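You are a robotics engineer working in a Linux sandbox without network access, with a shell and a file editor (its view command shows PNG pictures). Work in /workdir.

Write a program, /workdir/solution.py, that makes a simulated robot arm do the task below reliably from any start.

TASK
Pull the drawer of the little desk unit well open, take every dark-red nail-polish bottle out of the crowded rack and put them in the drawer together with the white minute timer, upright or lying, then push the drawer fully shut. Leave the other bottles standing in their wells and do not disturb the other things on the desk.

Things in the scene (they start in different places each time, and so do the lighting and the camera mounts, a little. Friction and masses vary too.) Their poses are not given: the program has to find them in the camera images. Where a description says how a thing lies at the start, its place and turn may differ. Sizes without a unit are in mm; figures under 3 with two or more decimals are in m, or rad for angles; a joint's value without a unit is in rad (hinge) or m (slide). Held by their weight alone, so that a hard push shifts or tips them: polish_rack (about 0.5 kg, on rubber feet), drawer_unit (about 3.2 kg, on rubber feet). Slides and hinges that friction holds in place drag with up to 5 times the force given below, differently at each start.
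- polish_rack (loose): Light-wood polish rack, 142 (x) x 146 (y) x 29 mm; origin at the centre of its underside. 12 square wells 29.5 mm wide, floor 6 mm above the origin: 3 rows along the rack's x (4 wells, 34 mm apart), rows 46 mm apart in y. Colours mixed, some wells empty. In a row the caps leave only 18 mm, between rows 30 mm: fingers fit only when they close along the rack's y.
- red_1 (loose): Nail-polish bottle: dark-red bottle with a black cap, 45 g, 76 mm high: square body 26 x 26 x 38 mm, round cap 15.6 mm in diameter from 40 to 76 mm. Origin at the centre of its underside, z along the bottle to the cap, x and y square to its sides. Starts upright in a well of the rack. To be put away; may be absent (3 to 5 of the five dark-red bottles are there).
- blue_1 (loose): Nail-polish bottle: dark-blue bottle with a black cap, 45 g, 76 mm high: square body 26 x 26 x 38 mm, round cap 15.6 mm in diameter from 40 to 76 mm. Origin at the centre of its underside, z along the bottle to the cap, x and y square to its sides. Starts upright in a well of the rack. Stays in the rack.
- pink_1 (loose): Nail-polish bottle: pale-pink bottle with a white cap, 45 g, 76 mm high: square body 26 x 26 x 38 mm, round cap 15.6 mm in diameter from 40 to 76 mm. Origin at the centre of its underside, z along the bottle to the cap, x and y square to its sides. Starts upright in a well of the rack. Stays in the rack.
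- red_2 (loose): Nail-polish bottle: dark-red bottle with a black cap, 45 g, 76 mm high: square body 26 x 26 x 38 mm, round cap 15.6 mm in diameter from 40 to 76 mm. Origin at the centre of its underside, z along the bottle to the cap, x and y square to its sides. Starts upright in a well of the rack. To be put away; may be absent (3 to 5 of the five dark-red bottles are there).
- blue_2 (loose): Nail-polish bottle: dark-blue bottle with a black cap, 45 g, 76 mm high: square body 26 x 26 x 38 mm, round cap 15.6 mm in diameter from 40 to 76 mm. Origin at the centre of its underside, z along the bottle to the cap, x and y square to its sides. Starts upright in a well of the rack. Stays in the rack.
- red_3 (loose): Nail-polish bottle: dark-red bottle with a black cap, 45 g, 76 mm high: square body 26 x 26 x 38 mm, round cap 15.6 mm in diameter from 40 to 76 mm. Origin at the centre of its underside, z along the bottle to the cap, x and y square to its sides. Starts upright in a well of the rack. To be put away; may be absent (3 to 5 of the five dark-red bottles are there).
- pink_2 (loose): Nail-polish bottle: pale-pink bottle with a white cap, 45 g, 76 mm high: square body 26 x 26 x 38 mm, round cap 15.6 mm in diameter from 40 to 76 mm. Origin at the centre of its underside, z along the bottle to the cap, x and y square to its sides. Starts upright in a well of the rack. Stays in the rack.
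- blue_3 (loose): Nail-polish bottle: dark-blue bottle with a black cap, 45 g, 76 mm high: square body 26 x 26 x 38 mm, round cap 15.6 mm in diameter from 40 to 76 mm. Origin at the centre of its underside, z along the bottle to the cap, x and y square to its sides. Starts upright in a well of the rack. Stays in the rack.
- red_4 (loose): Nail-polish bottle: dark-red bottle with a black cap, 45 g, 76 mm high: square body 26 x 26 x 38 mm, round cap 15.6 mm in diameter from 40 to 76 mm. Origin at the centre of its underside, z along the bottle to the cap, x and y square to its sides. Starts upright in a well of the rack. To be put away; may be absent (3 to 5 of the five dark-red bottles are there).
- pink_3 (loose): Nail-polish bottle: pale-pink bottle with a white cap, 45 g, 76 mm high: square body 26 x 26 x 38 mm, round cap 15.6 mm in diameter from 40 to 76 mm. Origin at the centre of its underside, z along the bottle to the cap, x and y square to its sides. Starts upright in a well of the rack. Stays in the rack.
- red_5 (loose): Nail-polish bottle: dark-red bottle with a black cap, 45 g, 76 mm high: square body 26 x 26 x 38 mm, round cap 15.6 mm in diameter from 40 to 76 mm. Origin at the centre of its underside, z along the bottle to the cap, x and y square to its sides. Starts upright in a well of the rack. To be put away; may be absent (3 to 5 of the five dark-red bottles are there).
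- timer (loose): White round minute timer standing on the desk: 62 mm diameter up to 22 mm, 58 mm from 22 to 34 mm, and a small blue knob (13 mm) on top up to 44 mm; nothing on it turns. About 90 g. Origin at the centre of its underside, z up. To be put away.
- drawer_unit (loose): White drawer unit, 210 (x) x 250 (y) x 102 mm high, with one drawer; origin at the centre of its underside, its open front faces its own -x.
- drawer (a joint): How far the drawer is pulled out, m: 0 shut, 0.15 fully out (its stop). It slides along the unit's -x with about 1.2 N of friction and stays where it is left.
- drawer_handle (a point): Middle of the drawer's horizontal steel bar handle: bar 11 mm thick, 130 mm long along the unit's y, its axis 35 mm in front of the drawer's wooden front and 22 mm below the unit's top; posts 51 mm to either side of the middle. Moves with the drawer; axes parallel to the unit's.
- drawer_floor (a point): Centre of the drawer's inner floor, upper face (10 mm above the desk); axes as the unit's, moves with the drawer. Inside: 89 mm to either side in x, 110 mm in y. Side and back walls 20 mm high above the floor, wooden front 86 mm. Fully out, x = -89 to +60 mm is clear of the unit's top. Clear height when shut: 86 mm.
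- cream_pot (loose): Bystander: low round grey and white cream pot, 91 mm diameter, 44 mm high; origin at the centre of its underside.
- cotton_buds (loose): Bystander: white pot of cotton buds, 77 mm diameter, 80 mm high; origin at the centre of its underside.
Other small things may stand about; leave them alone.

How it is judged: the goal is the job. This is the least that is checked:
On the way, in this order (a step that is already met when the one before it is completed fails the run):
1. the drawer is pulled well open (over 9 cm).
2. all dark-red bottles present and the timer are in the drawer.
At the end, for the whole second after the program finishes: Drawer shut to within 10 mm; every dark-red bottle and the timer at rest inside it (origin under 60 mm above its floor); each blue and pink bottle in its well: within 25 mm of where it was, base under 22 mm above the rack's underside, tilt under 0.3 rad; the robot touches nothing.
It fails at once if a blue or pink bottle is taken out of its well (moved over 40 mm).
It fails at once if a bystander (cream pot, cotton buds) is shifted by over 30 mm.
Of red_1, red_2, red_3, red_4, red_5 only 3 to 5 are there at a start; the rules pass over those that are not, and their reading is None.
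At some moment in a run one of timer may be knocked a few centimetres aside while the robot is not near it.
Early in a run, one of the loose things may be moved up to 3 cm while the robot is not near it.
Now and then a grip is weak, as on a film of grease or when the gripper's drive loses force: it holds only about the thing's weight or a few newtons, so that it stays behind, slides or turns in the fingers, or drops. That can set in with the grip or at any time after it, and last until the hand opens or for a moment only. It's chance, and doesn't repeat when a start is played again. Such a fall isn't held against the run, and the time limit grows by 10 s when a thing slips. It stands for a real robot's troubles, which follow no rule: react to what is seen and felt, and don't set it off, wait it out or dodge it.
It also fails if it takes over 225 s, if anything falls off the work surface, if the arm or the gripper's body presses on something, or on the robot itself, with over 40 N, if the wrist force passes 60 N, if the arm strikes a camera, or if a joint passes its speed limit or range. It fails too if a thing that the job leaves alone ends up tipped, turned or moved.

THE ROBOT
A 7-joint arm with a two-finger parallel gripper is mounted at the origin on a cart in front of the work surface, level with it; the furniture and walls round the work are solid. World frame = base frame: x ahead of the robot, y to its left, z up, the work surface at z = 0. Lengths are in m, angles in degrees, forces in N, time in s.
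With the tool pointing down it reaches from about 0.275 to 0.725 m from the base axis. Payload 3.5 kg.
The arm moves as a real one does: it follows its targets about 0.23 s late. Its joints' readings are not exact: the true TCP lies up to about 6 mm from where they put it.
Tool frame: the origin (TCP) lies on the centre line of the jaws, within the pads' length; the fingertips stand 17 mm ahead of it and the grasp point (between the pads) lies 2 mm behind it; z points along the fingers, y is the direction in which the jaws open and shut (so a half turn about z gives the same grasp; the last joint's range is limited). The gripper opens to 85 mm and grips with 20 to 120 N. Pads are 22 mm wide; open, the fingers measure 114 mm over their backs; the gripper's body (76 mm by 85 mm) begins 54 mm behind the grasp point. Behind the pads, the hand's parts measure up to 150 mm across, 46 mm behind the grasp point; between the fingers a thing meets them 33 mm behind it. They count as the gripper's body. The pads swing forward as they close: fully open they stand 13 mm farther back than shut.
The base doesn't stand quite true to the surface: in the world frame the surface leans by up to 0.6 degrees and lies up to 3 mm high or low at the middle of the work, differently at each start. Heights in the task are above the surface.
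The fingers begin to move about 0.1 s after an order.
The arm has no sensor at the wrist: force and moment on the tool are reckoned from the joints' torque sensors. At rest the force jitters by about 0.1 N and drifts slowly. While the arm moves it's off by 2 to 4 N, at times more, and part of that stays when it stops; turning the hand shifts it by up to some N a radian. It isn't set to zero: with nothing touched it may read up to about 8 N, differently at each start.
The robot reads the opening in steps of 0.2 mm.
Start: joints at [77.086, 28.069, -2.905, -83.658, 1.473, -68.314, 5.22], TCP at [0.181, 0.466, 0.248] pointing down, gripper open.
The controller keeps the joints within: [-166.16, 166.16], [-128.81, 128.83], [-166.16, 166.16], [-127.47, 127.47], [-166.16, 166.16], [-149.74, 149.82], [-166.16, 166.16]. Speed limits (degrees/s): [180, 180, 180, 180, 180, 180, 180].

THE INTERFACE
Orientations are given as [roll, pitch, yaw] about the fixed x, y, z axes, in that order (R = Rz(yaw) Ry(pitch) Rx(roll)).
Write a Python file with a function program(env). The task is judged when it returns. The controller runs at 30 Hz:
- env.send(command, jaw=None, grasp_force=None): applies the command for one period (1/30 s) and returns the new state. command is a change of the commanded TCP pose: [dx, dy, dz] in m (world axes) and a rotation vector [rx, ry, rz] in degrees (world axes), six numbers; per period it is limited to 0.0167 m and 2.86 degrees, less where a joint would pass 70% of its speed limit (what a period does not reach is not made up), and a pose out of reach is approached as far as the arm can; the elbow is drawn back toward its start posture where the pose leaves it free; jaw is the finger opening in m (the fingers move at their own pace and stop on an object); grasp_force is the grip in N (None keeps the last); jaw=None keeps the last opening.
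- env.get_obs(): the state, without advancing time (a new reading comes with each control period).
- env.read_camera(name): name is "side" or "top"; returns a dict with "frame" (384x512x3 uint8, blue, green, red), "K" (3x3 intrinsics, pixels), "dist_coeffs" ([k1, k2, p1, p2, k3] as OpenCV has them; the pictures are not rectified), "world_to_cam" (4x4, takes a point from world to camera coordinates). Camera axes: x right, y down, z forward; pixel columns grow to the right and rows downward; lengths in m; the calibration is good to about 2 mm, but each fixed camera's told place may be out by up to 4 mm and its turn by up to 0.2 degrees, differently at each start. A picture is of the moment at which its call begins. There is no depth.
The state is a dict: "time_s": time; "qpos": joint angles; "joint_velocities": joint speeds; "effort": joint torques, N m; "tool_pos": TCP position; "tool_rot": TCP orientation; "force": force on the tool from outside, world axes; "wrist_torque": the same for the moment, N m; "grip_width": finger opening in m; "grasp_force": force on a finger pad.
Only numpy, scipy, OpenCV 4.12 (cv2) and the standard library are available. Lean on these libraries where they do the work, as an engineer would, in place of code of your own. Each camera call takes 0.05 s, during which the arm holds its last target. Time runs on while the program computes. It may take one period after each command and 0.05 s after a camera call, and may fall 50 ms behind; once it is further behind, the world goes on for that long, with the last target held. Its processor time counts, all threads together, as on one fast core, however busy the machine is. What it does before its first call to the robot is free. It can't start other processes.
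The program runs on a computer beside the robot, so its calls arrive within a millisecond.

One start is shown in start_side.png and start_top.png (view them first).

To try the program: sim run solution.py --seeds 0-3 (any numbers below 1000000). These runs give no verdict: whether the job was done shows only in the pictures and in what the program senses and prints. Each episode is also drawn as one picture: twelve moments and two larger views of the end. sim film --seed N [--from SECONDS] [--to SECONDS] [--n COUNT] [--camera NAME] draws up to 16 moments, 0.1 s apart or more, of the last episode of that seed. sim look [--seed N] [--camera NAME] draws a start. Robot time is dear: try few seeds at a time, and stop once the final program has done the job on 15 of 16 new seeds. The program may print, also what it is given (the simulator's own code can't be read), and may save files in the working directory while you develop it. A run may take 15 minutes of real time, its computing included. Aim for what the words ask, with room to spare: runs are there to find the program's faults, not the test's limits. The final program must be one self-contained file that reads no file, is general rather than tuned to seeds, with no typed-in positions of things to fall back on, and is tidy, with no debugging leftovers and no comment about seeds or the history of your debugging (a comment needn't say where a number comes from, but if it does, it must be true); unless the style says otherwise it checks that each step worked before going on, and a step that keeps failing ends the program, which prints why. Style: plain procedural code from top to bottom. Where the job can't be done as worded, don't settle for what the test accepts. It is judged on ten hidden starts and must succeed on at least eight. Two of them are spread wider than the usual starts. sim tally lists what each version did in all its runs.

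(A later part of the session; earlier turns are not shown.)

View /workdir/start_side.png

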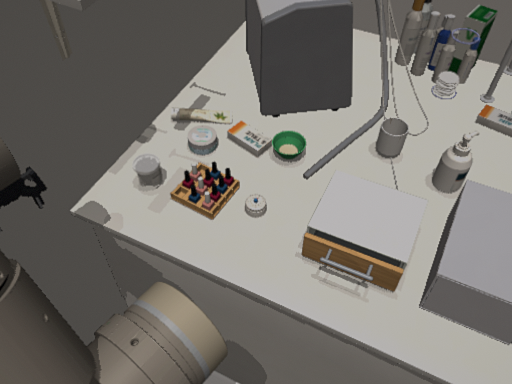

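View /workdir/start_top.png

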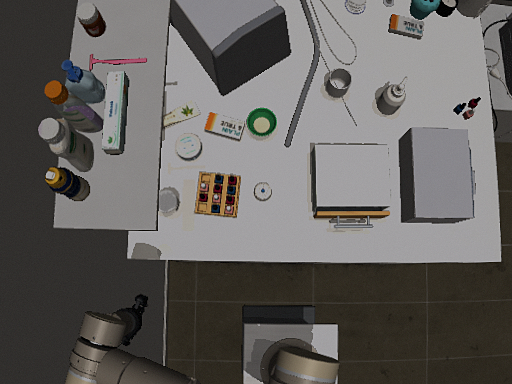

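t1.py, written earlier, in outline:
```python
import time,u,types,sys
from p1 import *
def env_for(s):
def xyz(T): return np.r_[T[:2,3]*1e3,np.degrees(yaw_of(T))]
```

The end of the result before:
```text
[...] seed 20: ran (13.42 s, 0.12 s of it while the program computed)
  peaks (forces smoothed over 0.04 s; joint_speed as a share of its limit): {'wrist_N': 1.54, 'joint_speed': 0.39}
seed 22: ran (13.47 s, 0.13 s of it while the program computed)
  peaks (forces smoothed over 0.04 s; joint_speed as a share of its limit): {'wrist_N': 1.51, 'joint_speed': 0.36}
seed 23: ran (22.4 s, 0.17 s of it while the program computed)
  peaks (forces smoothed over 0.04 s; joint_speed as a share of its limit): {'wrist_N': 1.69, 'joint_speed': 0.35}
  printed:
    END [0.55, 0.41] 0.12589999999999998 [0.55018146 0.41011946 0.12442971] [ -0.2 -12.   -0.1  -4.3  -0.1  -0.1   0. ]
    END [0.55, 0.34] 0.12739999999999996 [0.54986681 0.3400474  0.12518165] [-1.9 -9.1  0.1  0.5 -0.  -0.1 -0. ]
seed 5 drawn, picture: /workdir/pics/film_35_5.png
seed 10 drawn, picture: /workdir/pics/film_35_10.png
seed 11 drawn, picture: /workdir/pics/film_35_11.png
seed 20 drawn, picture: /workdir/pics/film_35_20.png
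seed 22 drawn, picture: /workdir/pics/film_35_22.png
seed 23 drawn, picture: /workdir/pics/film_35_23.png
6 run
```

```bash
cd /workdir; export OPENBLAS_NUM_THREADS=1; cat p1.py p3.py > exp3.py; cat >> exp3.py <<'E'
GRIP_FORCE=30
def program(env):
    arm=dict(env=env,told=measured_pose(env.get_obs()),offsets=[])
    set_jaw(arm,0);move(arm,tool_pose([.24,.30,.2],np.radians(20)))
    for p in ([.55,.41],[.55,.34],[.47,.36],[.58,.28]):
        move(arm,tool_pose([.5,.15,.13],0));move(arm,tool_pose([*p,.125],0),.15);settle(arm)
        E=[]
        for z in np.arange(.125,.215,.0003):
            o=command(arm,tool_pose([*p,z],0));E.append(o['effort'][1])
            if len(E)>35 and abs(E[-1]-E[-15])>4: break
        print('END',p,z,o['tool_pos'],np.round(E[-30::3],1));move(arm,tool_pose([*p,.125],0))
E
sim run exp3.py --seeds 23
cat > t3.py <<'E'
from t1 import *
import glob,pickle
rows=[];L=[]
for f in sorted(glob.glob('data/e2_*')):
    top,side,shots=pickle.load(open(f,'rb'));r=[]
    L.append(np.hstack([top['image'],side['image']]))
    for T,v in shots:
        uv=project(v,apply(T,[[0,0,.017]]))[0];a,b=uv.round().astype(int)
        im=cv2.resize(np.clip(v['image'][b-26:b+14,a-20:a+20]*220+15,0,255).astype(np.uint8),None,fx=6,fy=6,interpolation=cv2.INTER_NEAREST)
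        p=((project(v,apply(T,block(.022,.015,-.02,.017)))-[a-20,b-26]+.5)*6).astype(np.int32);cv2.polylines(im,[cv2.convexHull(p)],True,(0,255,0));r.append(im)
    rows.append(np.hstack(r))
rows.append(cv2.resize(np.clip(np.hstack(L[:2])*220,0,255).astype(np.uint8),(1920,360)))
cv2.imwrite('pics/z.png',np.vstack(rows))
E
python3 t3.py
```

View /workdir/pics/z.png

```text
seed 23: ran (59.53 s)
  peaks (forces smoothed over 0.04 s; joint_speed as a share of its limit): {'wrist_N': 1.86, 'joint_speed': 0.33}
  printed:
    END [0.55, 0.41] 0.21469999999999842 [0.54990727 0.40991281 0.21260547] [-110.5 -110.3 -109.7 -109.3 -109.3 -109.4 -109.7 -109.9 -109.6 -110. ]
    END [0.55, 0.34] 0.21469999999999842 [0.5499627  0.34036277 0.21261293] [-102.9 -102.4 -102.4 -102.7 -102.8 -102.7 -102.8 -102.6 -102.7 -102.4]
    END [0.47, 0.36] 0.21469999999999842 [0.46988466 0.36032806 0.21267015] [-93.2 -93.3 -93.3 -92.8 -92.7 -93.  -93.1 -92.4 -92.5 -92.2]
    END [0.58, 0.28] 0.21469999999999842 [0.58026601 0.28001877 0.21262481] [-102.4 -102.1 -102.2 -102.1 -102.  -102.1 -102.  -101.8 -101.6 -101.8]
seed 23 drawn, picture: /workdir/pics/film_36_23.png
1 run
```

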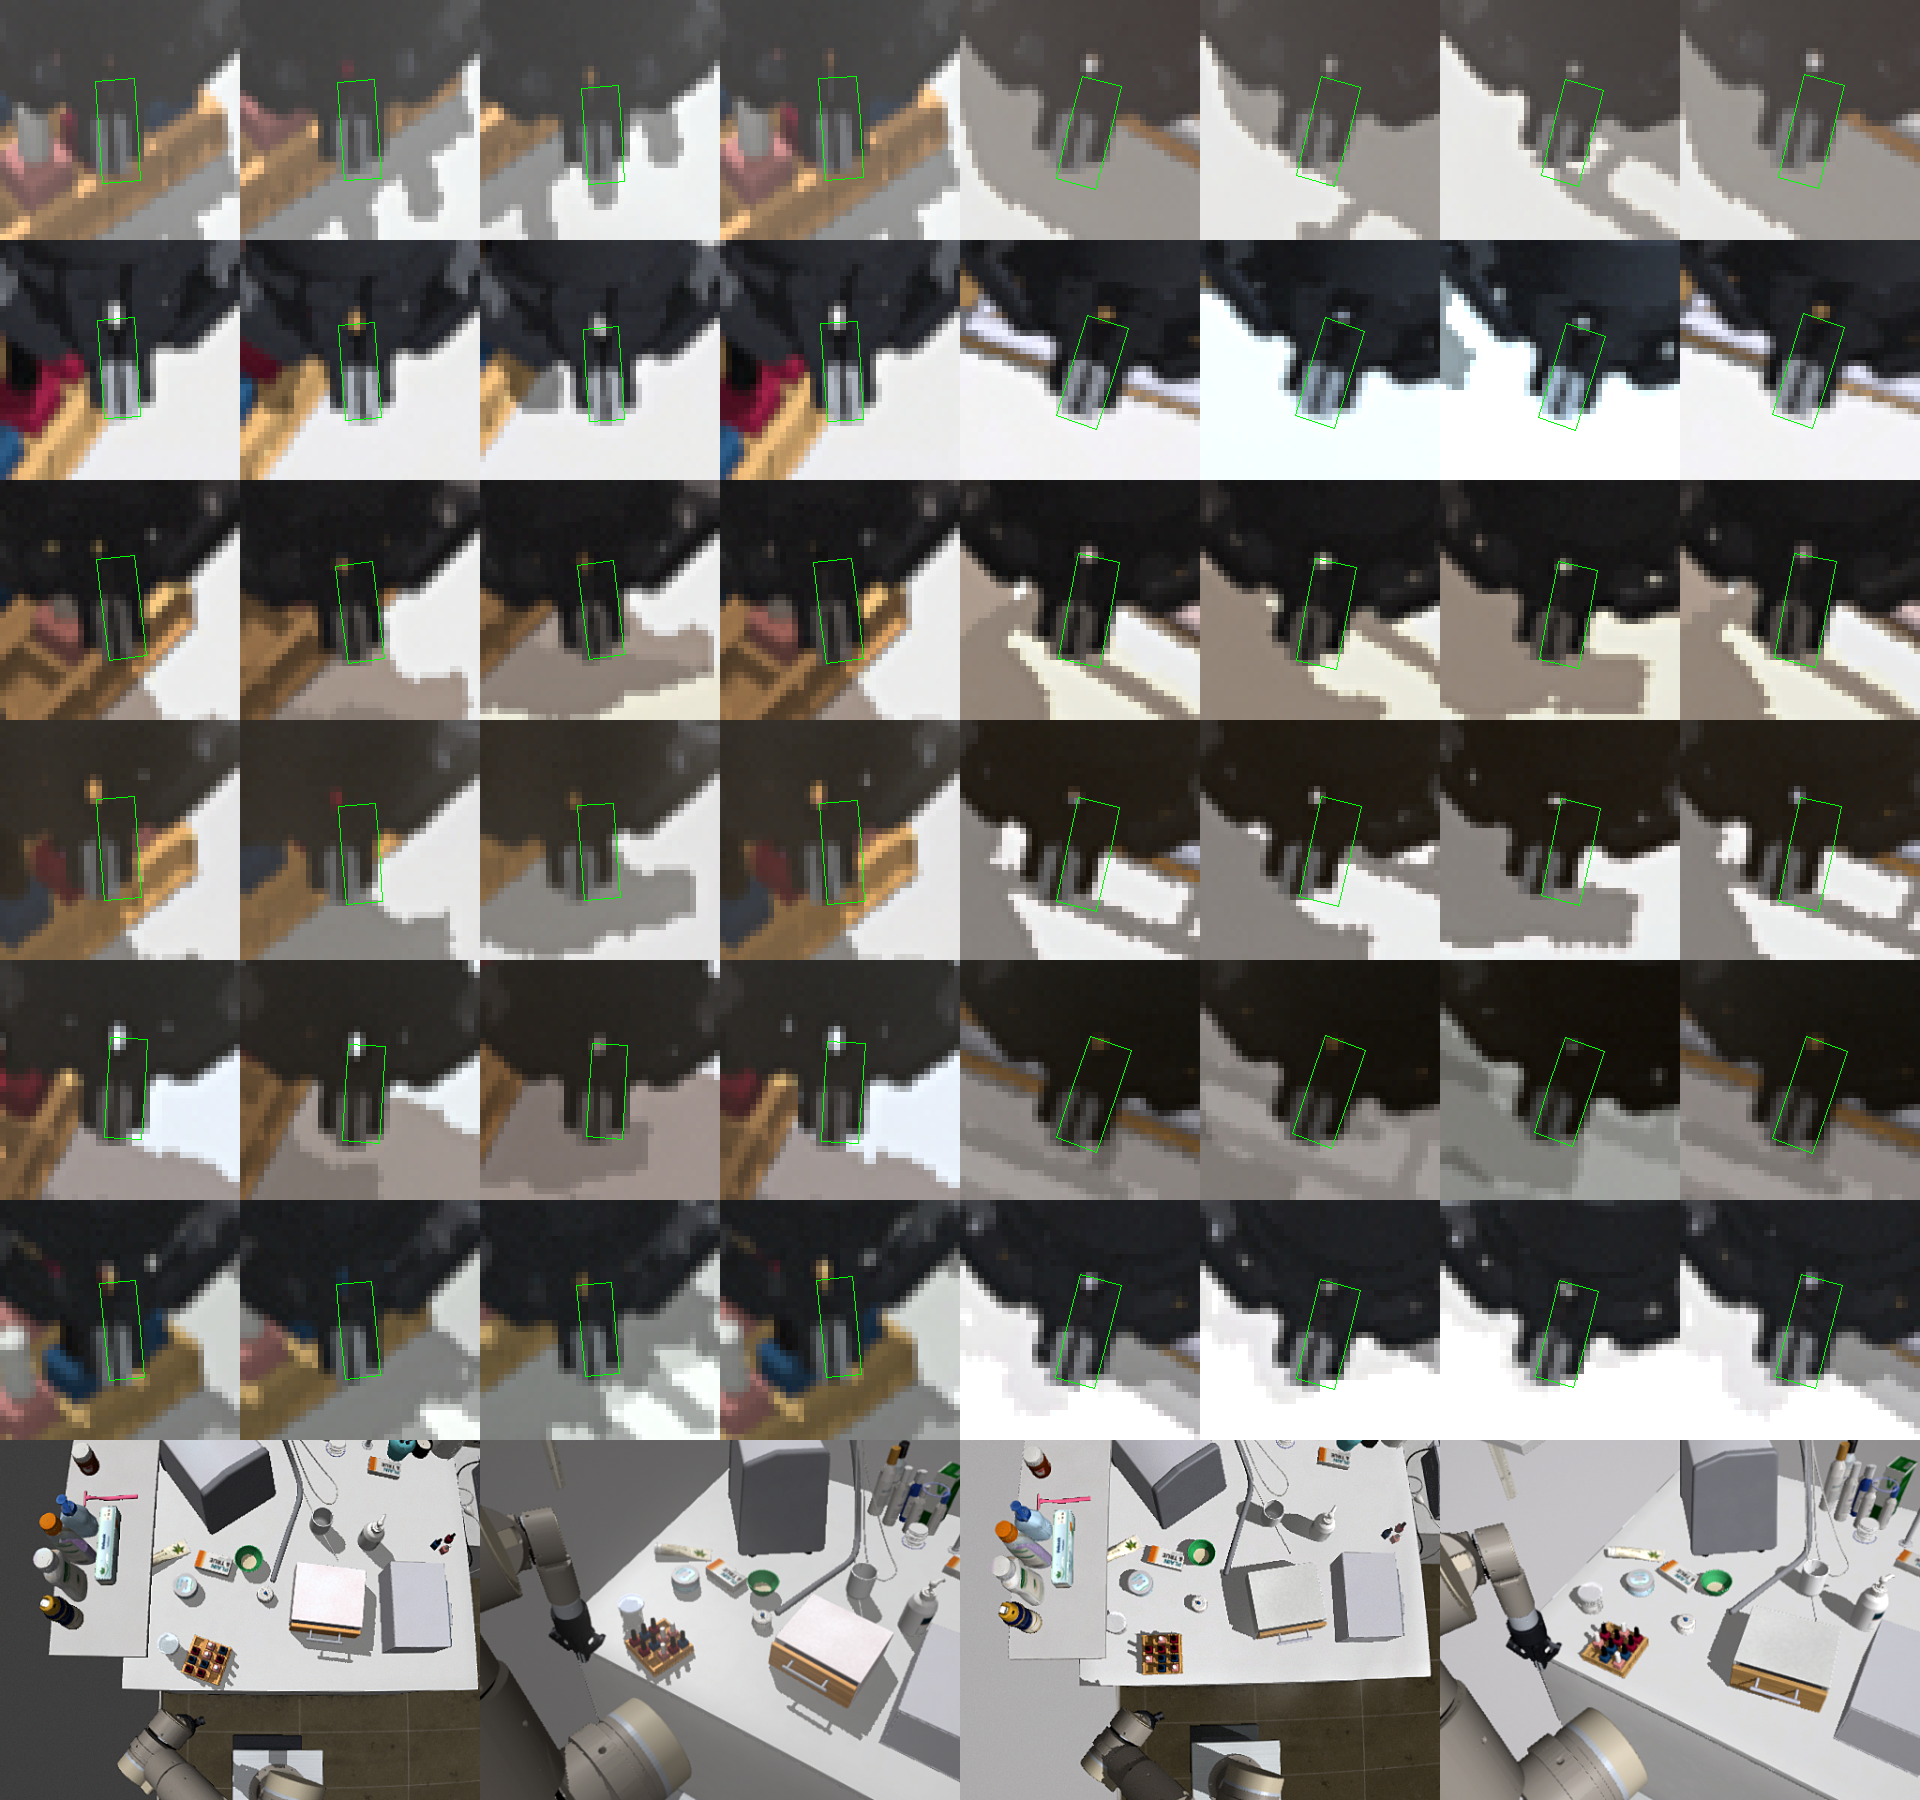

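```bash
cd /workdir; export OPENBLAS_NUM_THREADS=1; cat > t4.py <<'E'
from t1 import *
import glob,pickle
def hand(d):
    fx,fy,fz,lx,ly,lz,uy,py=d
    return [(np.vstack([block(lx,ly,lz,lz)[:4],block(lx,uy,-.055,-.055)[:4]]),'black'),(block(fx,fy,fz,-.03),'black'),(box(-.011,-.011,-py/2,py/2,.017,-.012),'pad')]
def feat(v,T):
    body=np.percentile(sample(v,v['grey'],apply(T,block(.02,.05,-.035,-.05))[None]),40)
    g=v['grey']-body
    return np.clip(g/np.maximum(cv2.dilate(g,np.ones((5,5))),.18),0,1)
def cost(v,T,m,w,seen,x):
    S=draw(v,placed(pose([*x,0])@T,m),w,['black','pad']);pad=S[:,3]+S[:,4];e=seen-S[:,0]
    return e-pad*np.clip(pad@e/(pad@pad),0,1)
D=np.array([.018,.029,.015,.027,.056,-.02,.125,.014]);items=[]
for f in sorted(glob.glob('data/e2_*')):
    top,side,shots=pickle.load(open(f,'rb'))
    for i in (1,2,5,6):
        T,v=shots[i];w=window_round(v,placed(T,[(block(.022,.05,-.01,.017),'')]),4)
        items.append([v,T,w,crop(feat(v,T),w).ravel(),None])
def fitall():
  for it in items:
    v,T,w,seen,_=it;r=lambda x:cost(v,T,hand(D),w,seen,x)
    x0=min(itertools.product(np.linspace(-.012,.012,5),repeat=2),key=lambda x:np.sum(r(x)**2))
    it[4]=minimise(r,x0,[.001,.001])[0]
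  print((np.array([it[4] for it in items])*1e3).round(1).reshape(-1,8))
fitall()
for k in range(4):
    D,c=minimise(lambda d:np.concatenate([cost(v,T,hand(d),w,s,x) for v,T,w,s,x in items]+[(d-D)*300]),D,[.0015]*8);print(D.round(4),c)
    fitall()
ims=[]
for v,T,w,s,x in items:
    ims.append(over(v,placed(pose([*x,0])@T,hand(D)),(480,300)))
cv2.imwrite('pics/z.png',np.vstack([np.hstack(ims[i:i+4]) for i in range(0,24,4)]))
E
python3 t4.py
```

View /workdir/pics/z.png

```text
/workdir/t4.py:12: RuntimeWarning: invalid value encountered in scalar divide
  return e-pad*np.clip(pad@e/(pad@pad),0,1)
Traceback (most recent call last):
  File "/workdir/t4.py", line 25, in <module>
    fitall()
    ~~~~~~^^
  File "/workdir/t4.py", line 23, in fitall
    it[4]=minimise(r,x0,[.001,.001])[0]
          ~~~~~~~~^^^^^^^^^^^^^^^^^^
  File "/workdir/p1.py", line 181, in minimise
    fit = least_squares(scaled, np.zeros(len(start)), lambda x: approx_fprime(x, scaled, 1.0),
ValueError: Residuals are not finite in the initial point.
```

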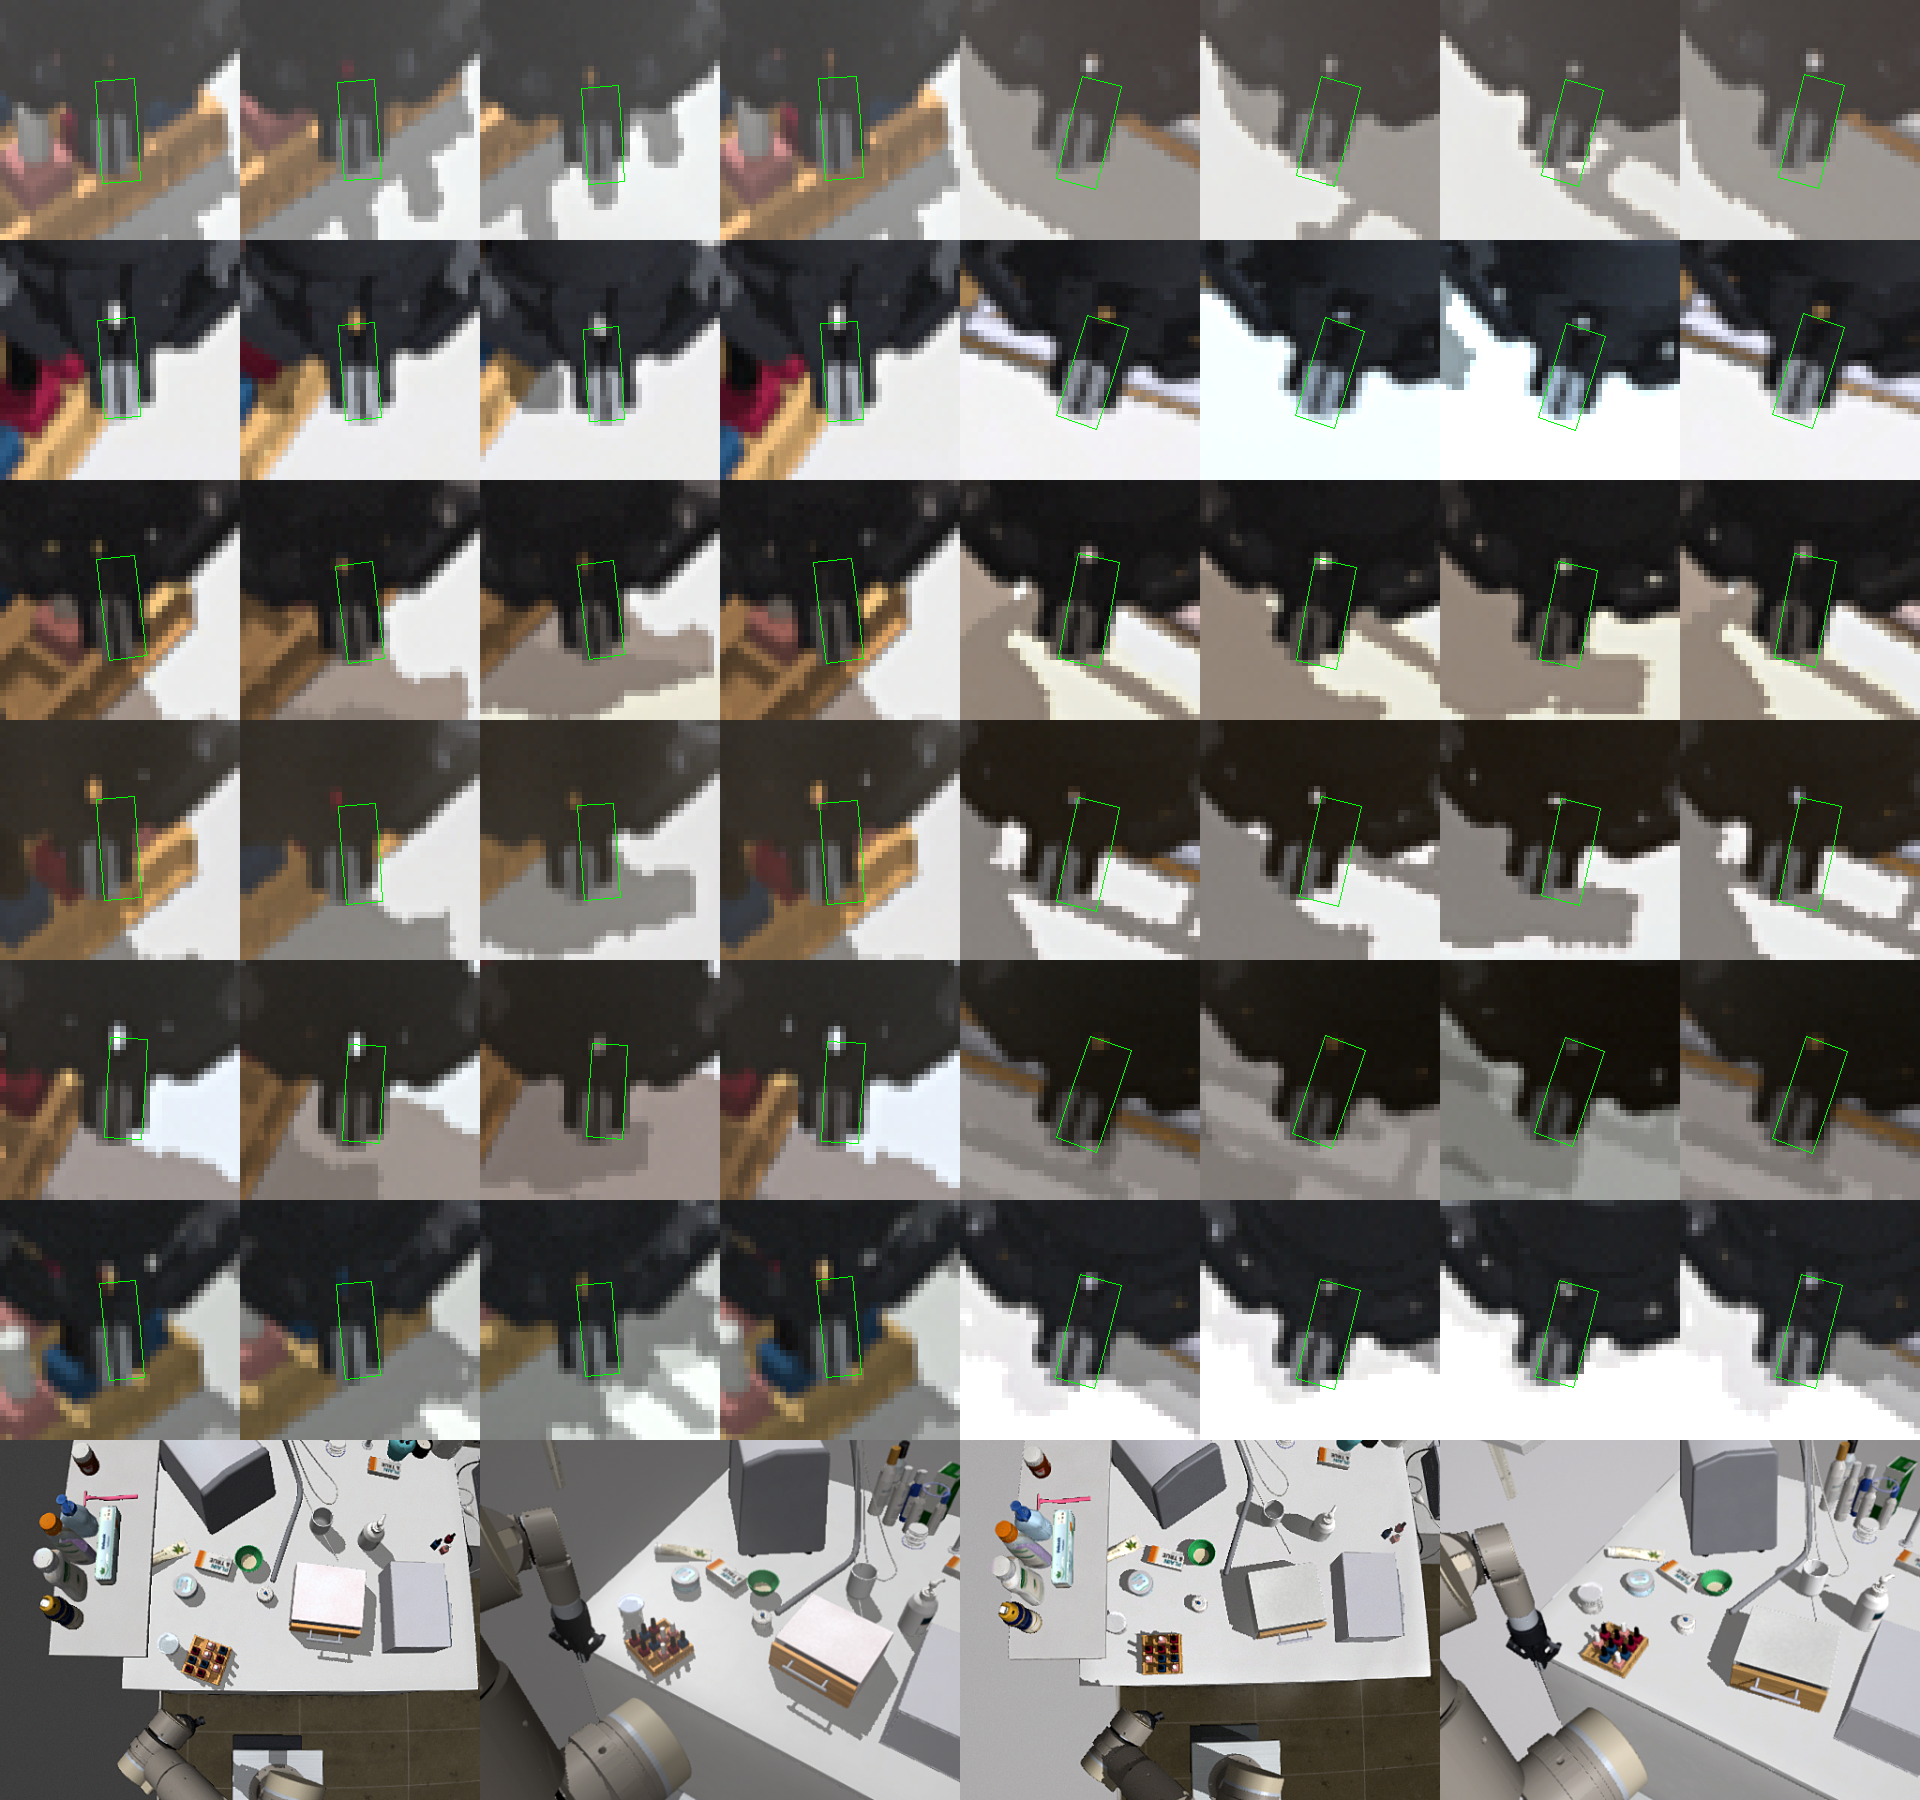

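```bash
cd /workdir; export OPENBLAS_NUM_THREADS=1; sed -i "s/(block(fx,fy,fz,-.03),'black')/(block(fx,fy,fz,-.03),'base')/; s/\['black','pad'\]/['black','pad','base']/" t4.py; python3 t4.py
```

View /workdir/pics/z.png

```text
[[ 4.4  7.7  4.1  7.7  8.6  7.7  8.6  7.2]
 [ 4.3  3.9  3.9  3.4  8.1  2.7  8.   2.5]
 [ 0.3  6.9  1.5  6.9  3.7  5.8  4.2  6. ]
 [-0.3 10.1  0.9 10.9  1.3 10.2  2.1 10.3]
 [ 0.5  4.9  0.6  5.1  2.3  4.3  2.3  4.5]
 [-1.5  5.5 -0.   6.2  1.7  4.3  1.7  4.8]]
[ 0.0192  0.0271  0.0174  0.0248  0.0585 -0.019   0.1235  0.0151] 319.2258090386636
[[ 4.3  7.8  3.9  7.9  8.7  7.6  8.7  7.4]
 [ 4.4  3.7  4.3  3.3  8.1  2.5  7.8  2.4]
 [ 0.7  7.2  1.4  7.   3.7  5.7  3.7  5.8]
 [-0.5  9.9  1.  10.7  1.6 10.2  2.2 10.1]
 [ 0.6  5.2  0.5  5.1  2.5  4.4  2.5  4.4]
 [-1.3  5.4 -0.1  6.1  2.   4.4  1.8  4.9]]
[ 0.0194  0.027   0.0178  0.0246  0.0584 -0.0189  0.1235  0.015 ] 316.90695195652535
[[ 4.5  7.7  3.6  7.7  8.8  7.7  8.5  7.2]
 [ 4.4  3.7  4.4  3.3  8.   2.4  7.9  2.5]
 [ 0.6  7.2  1.4  7.   3.7  5.7  3.9  5.9]
 [-0.5  9.9  1.  10.6  1.6 10.1  2.2 10.2]
 [ 0.7  5.2  0.6  5.1  2.4  4.3  2.4  4.4]
 [-1.5  5.3 -0.1  6.1  2.   4.4  1.8  4.9]]
[ 0.0194  0.027   0.0178  0.0246  0.0584 -0.0189  0.1235  0.015 ] 316.44693432722335
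[[ 4.5  7.7  3.6  7.7  8.8  7.7  8.5  7.2]
 [ 4.4  3.7  4.4  3.3  8.   2.4  7.9  2.5]
 [ 0.6  7.2  1.4  7.   3.7  5.7  3.9  5.9]
 [-0.5  9.9  1.  10.6  1.6 10.1  2.2 10.2]
 [ 0.7  5.2  0.6  5.1  2.4  4.3  2.4  4.4]
 [-1.5  5.3 -0.1  6.1  2.   4.4  1.8  4.9]]
[ 0.0194  0.027   0.0178  0.0246  0.0584 -0.0189  0.1235  0.015 ] 316.44693432722335
[[ 4.5  7.7  3.6  7.7  8.8  7.7  8.5  7.2]
 [ 4.4  3.7  4.4  3.3  8.   2.4  7.9  2.5]
 [ 0.6  7.2  1.4  7.   3.7  5.7  3.9  5.9]
 [-0.5  9.9  1.  10.6  1.6 10.1  2.2 10.2]
 [ 0.7  5.2  0.6  5.1  2.4  4.3  2.4  4.4]
 [-1.5  5.3 -0.1  6.1  2.   4.4  1.8  4.9]]
```

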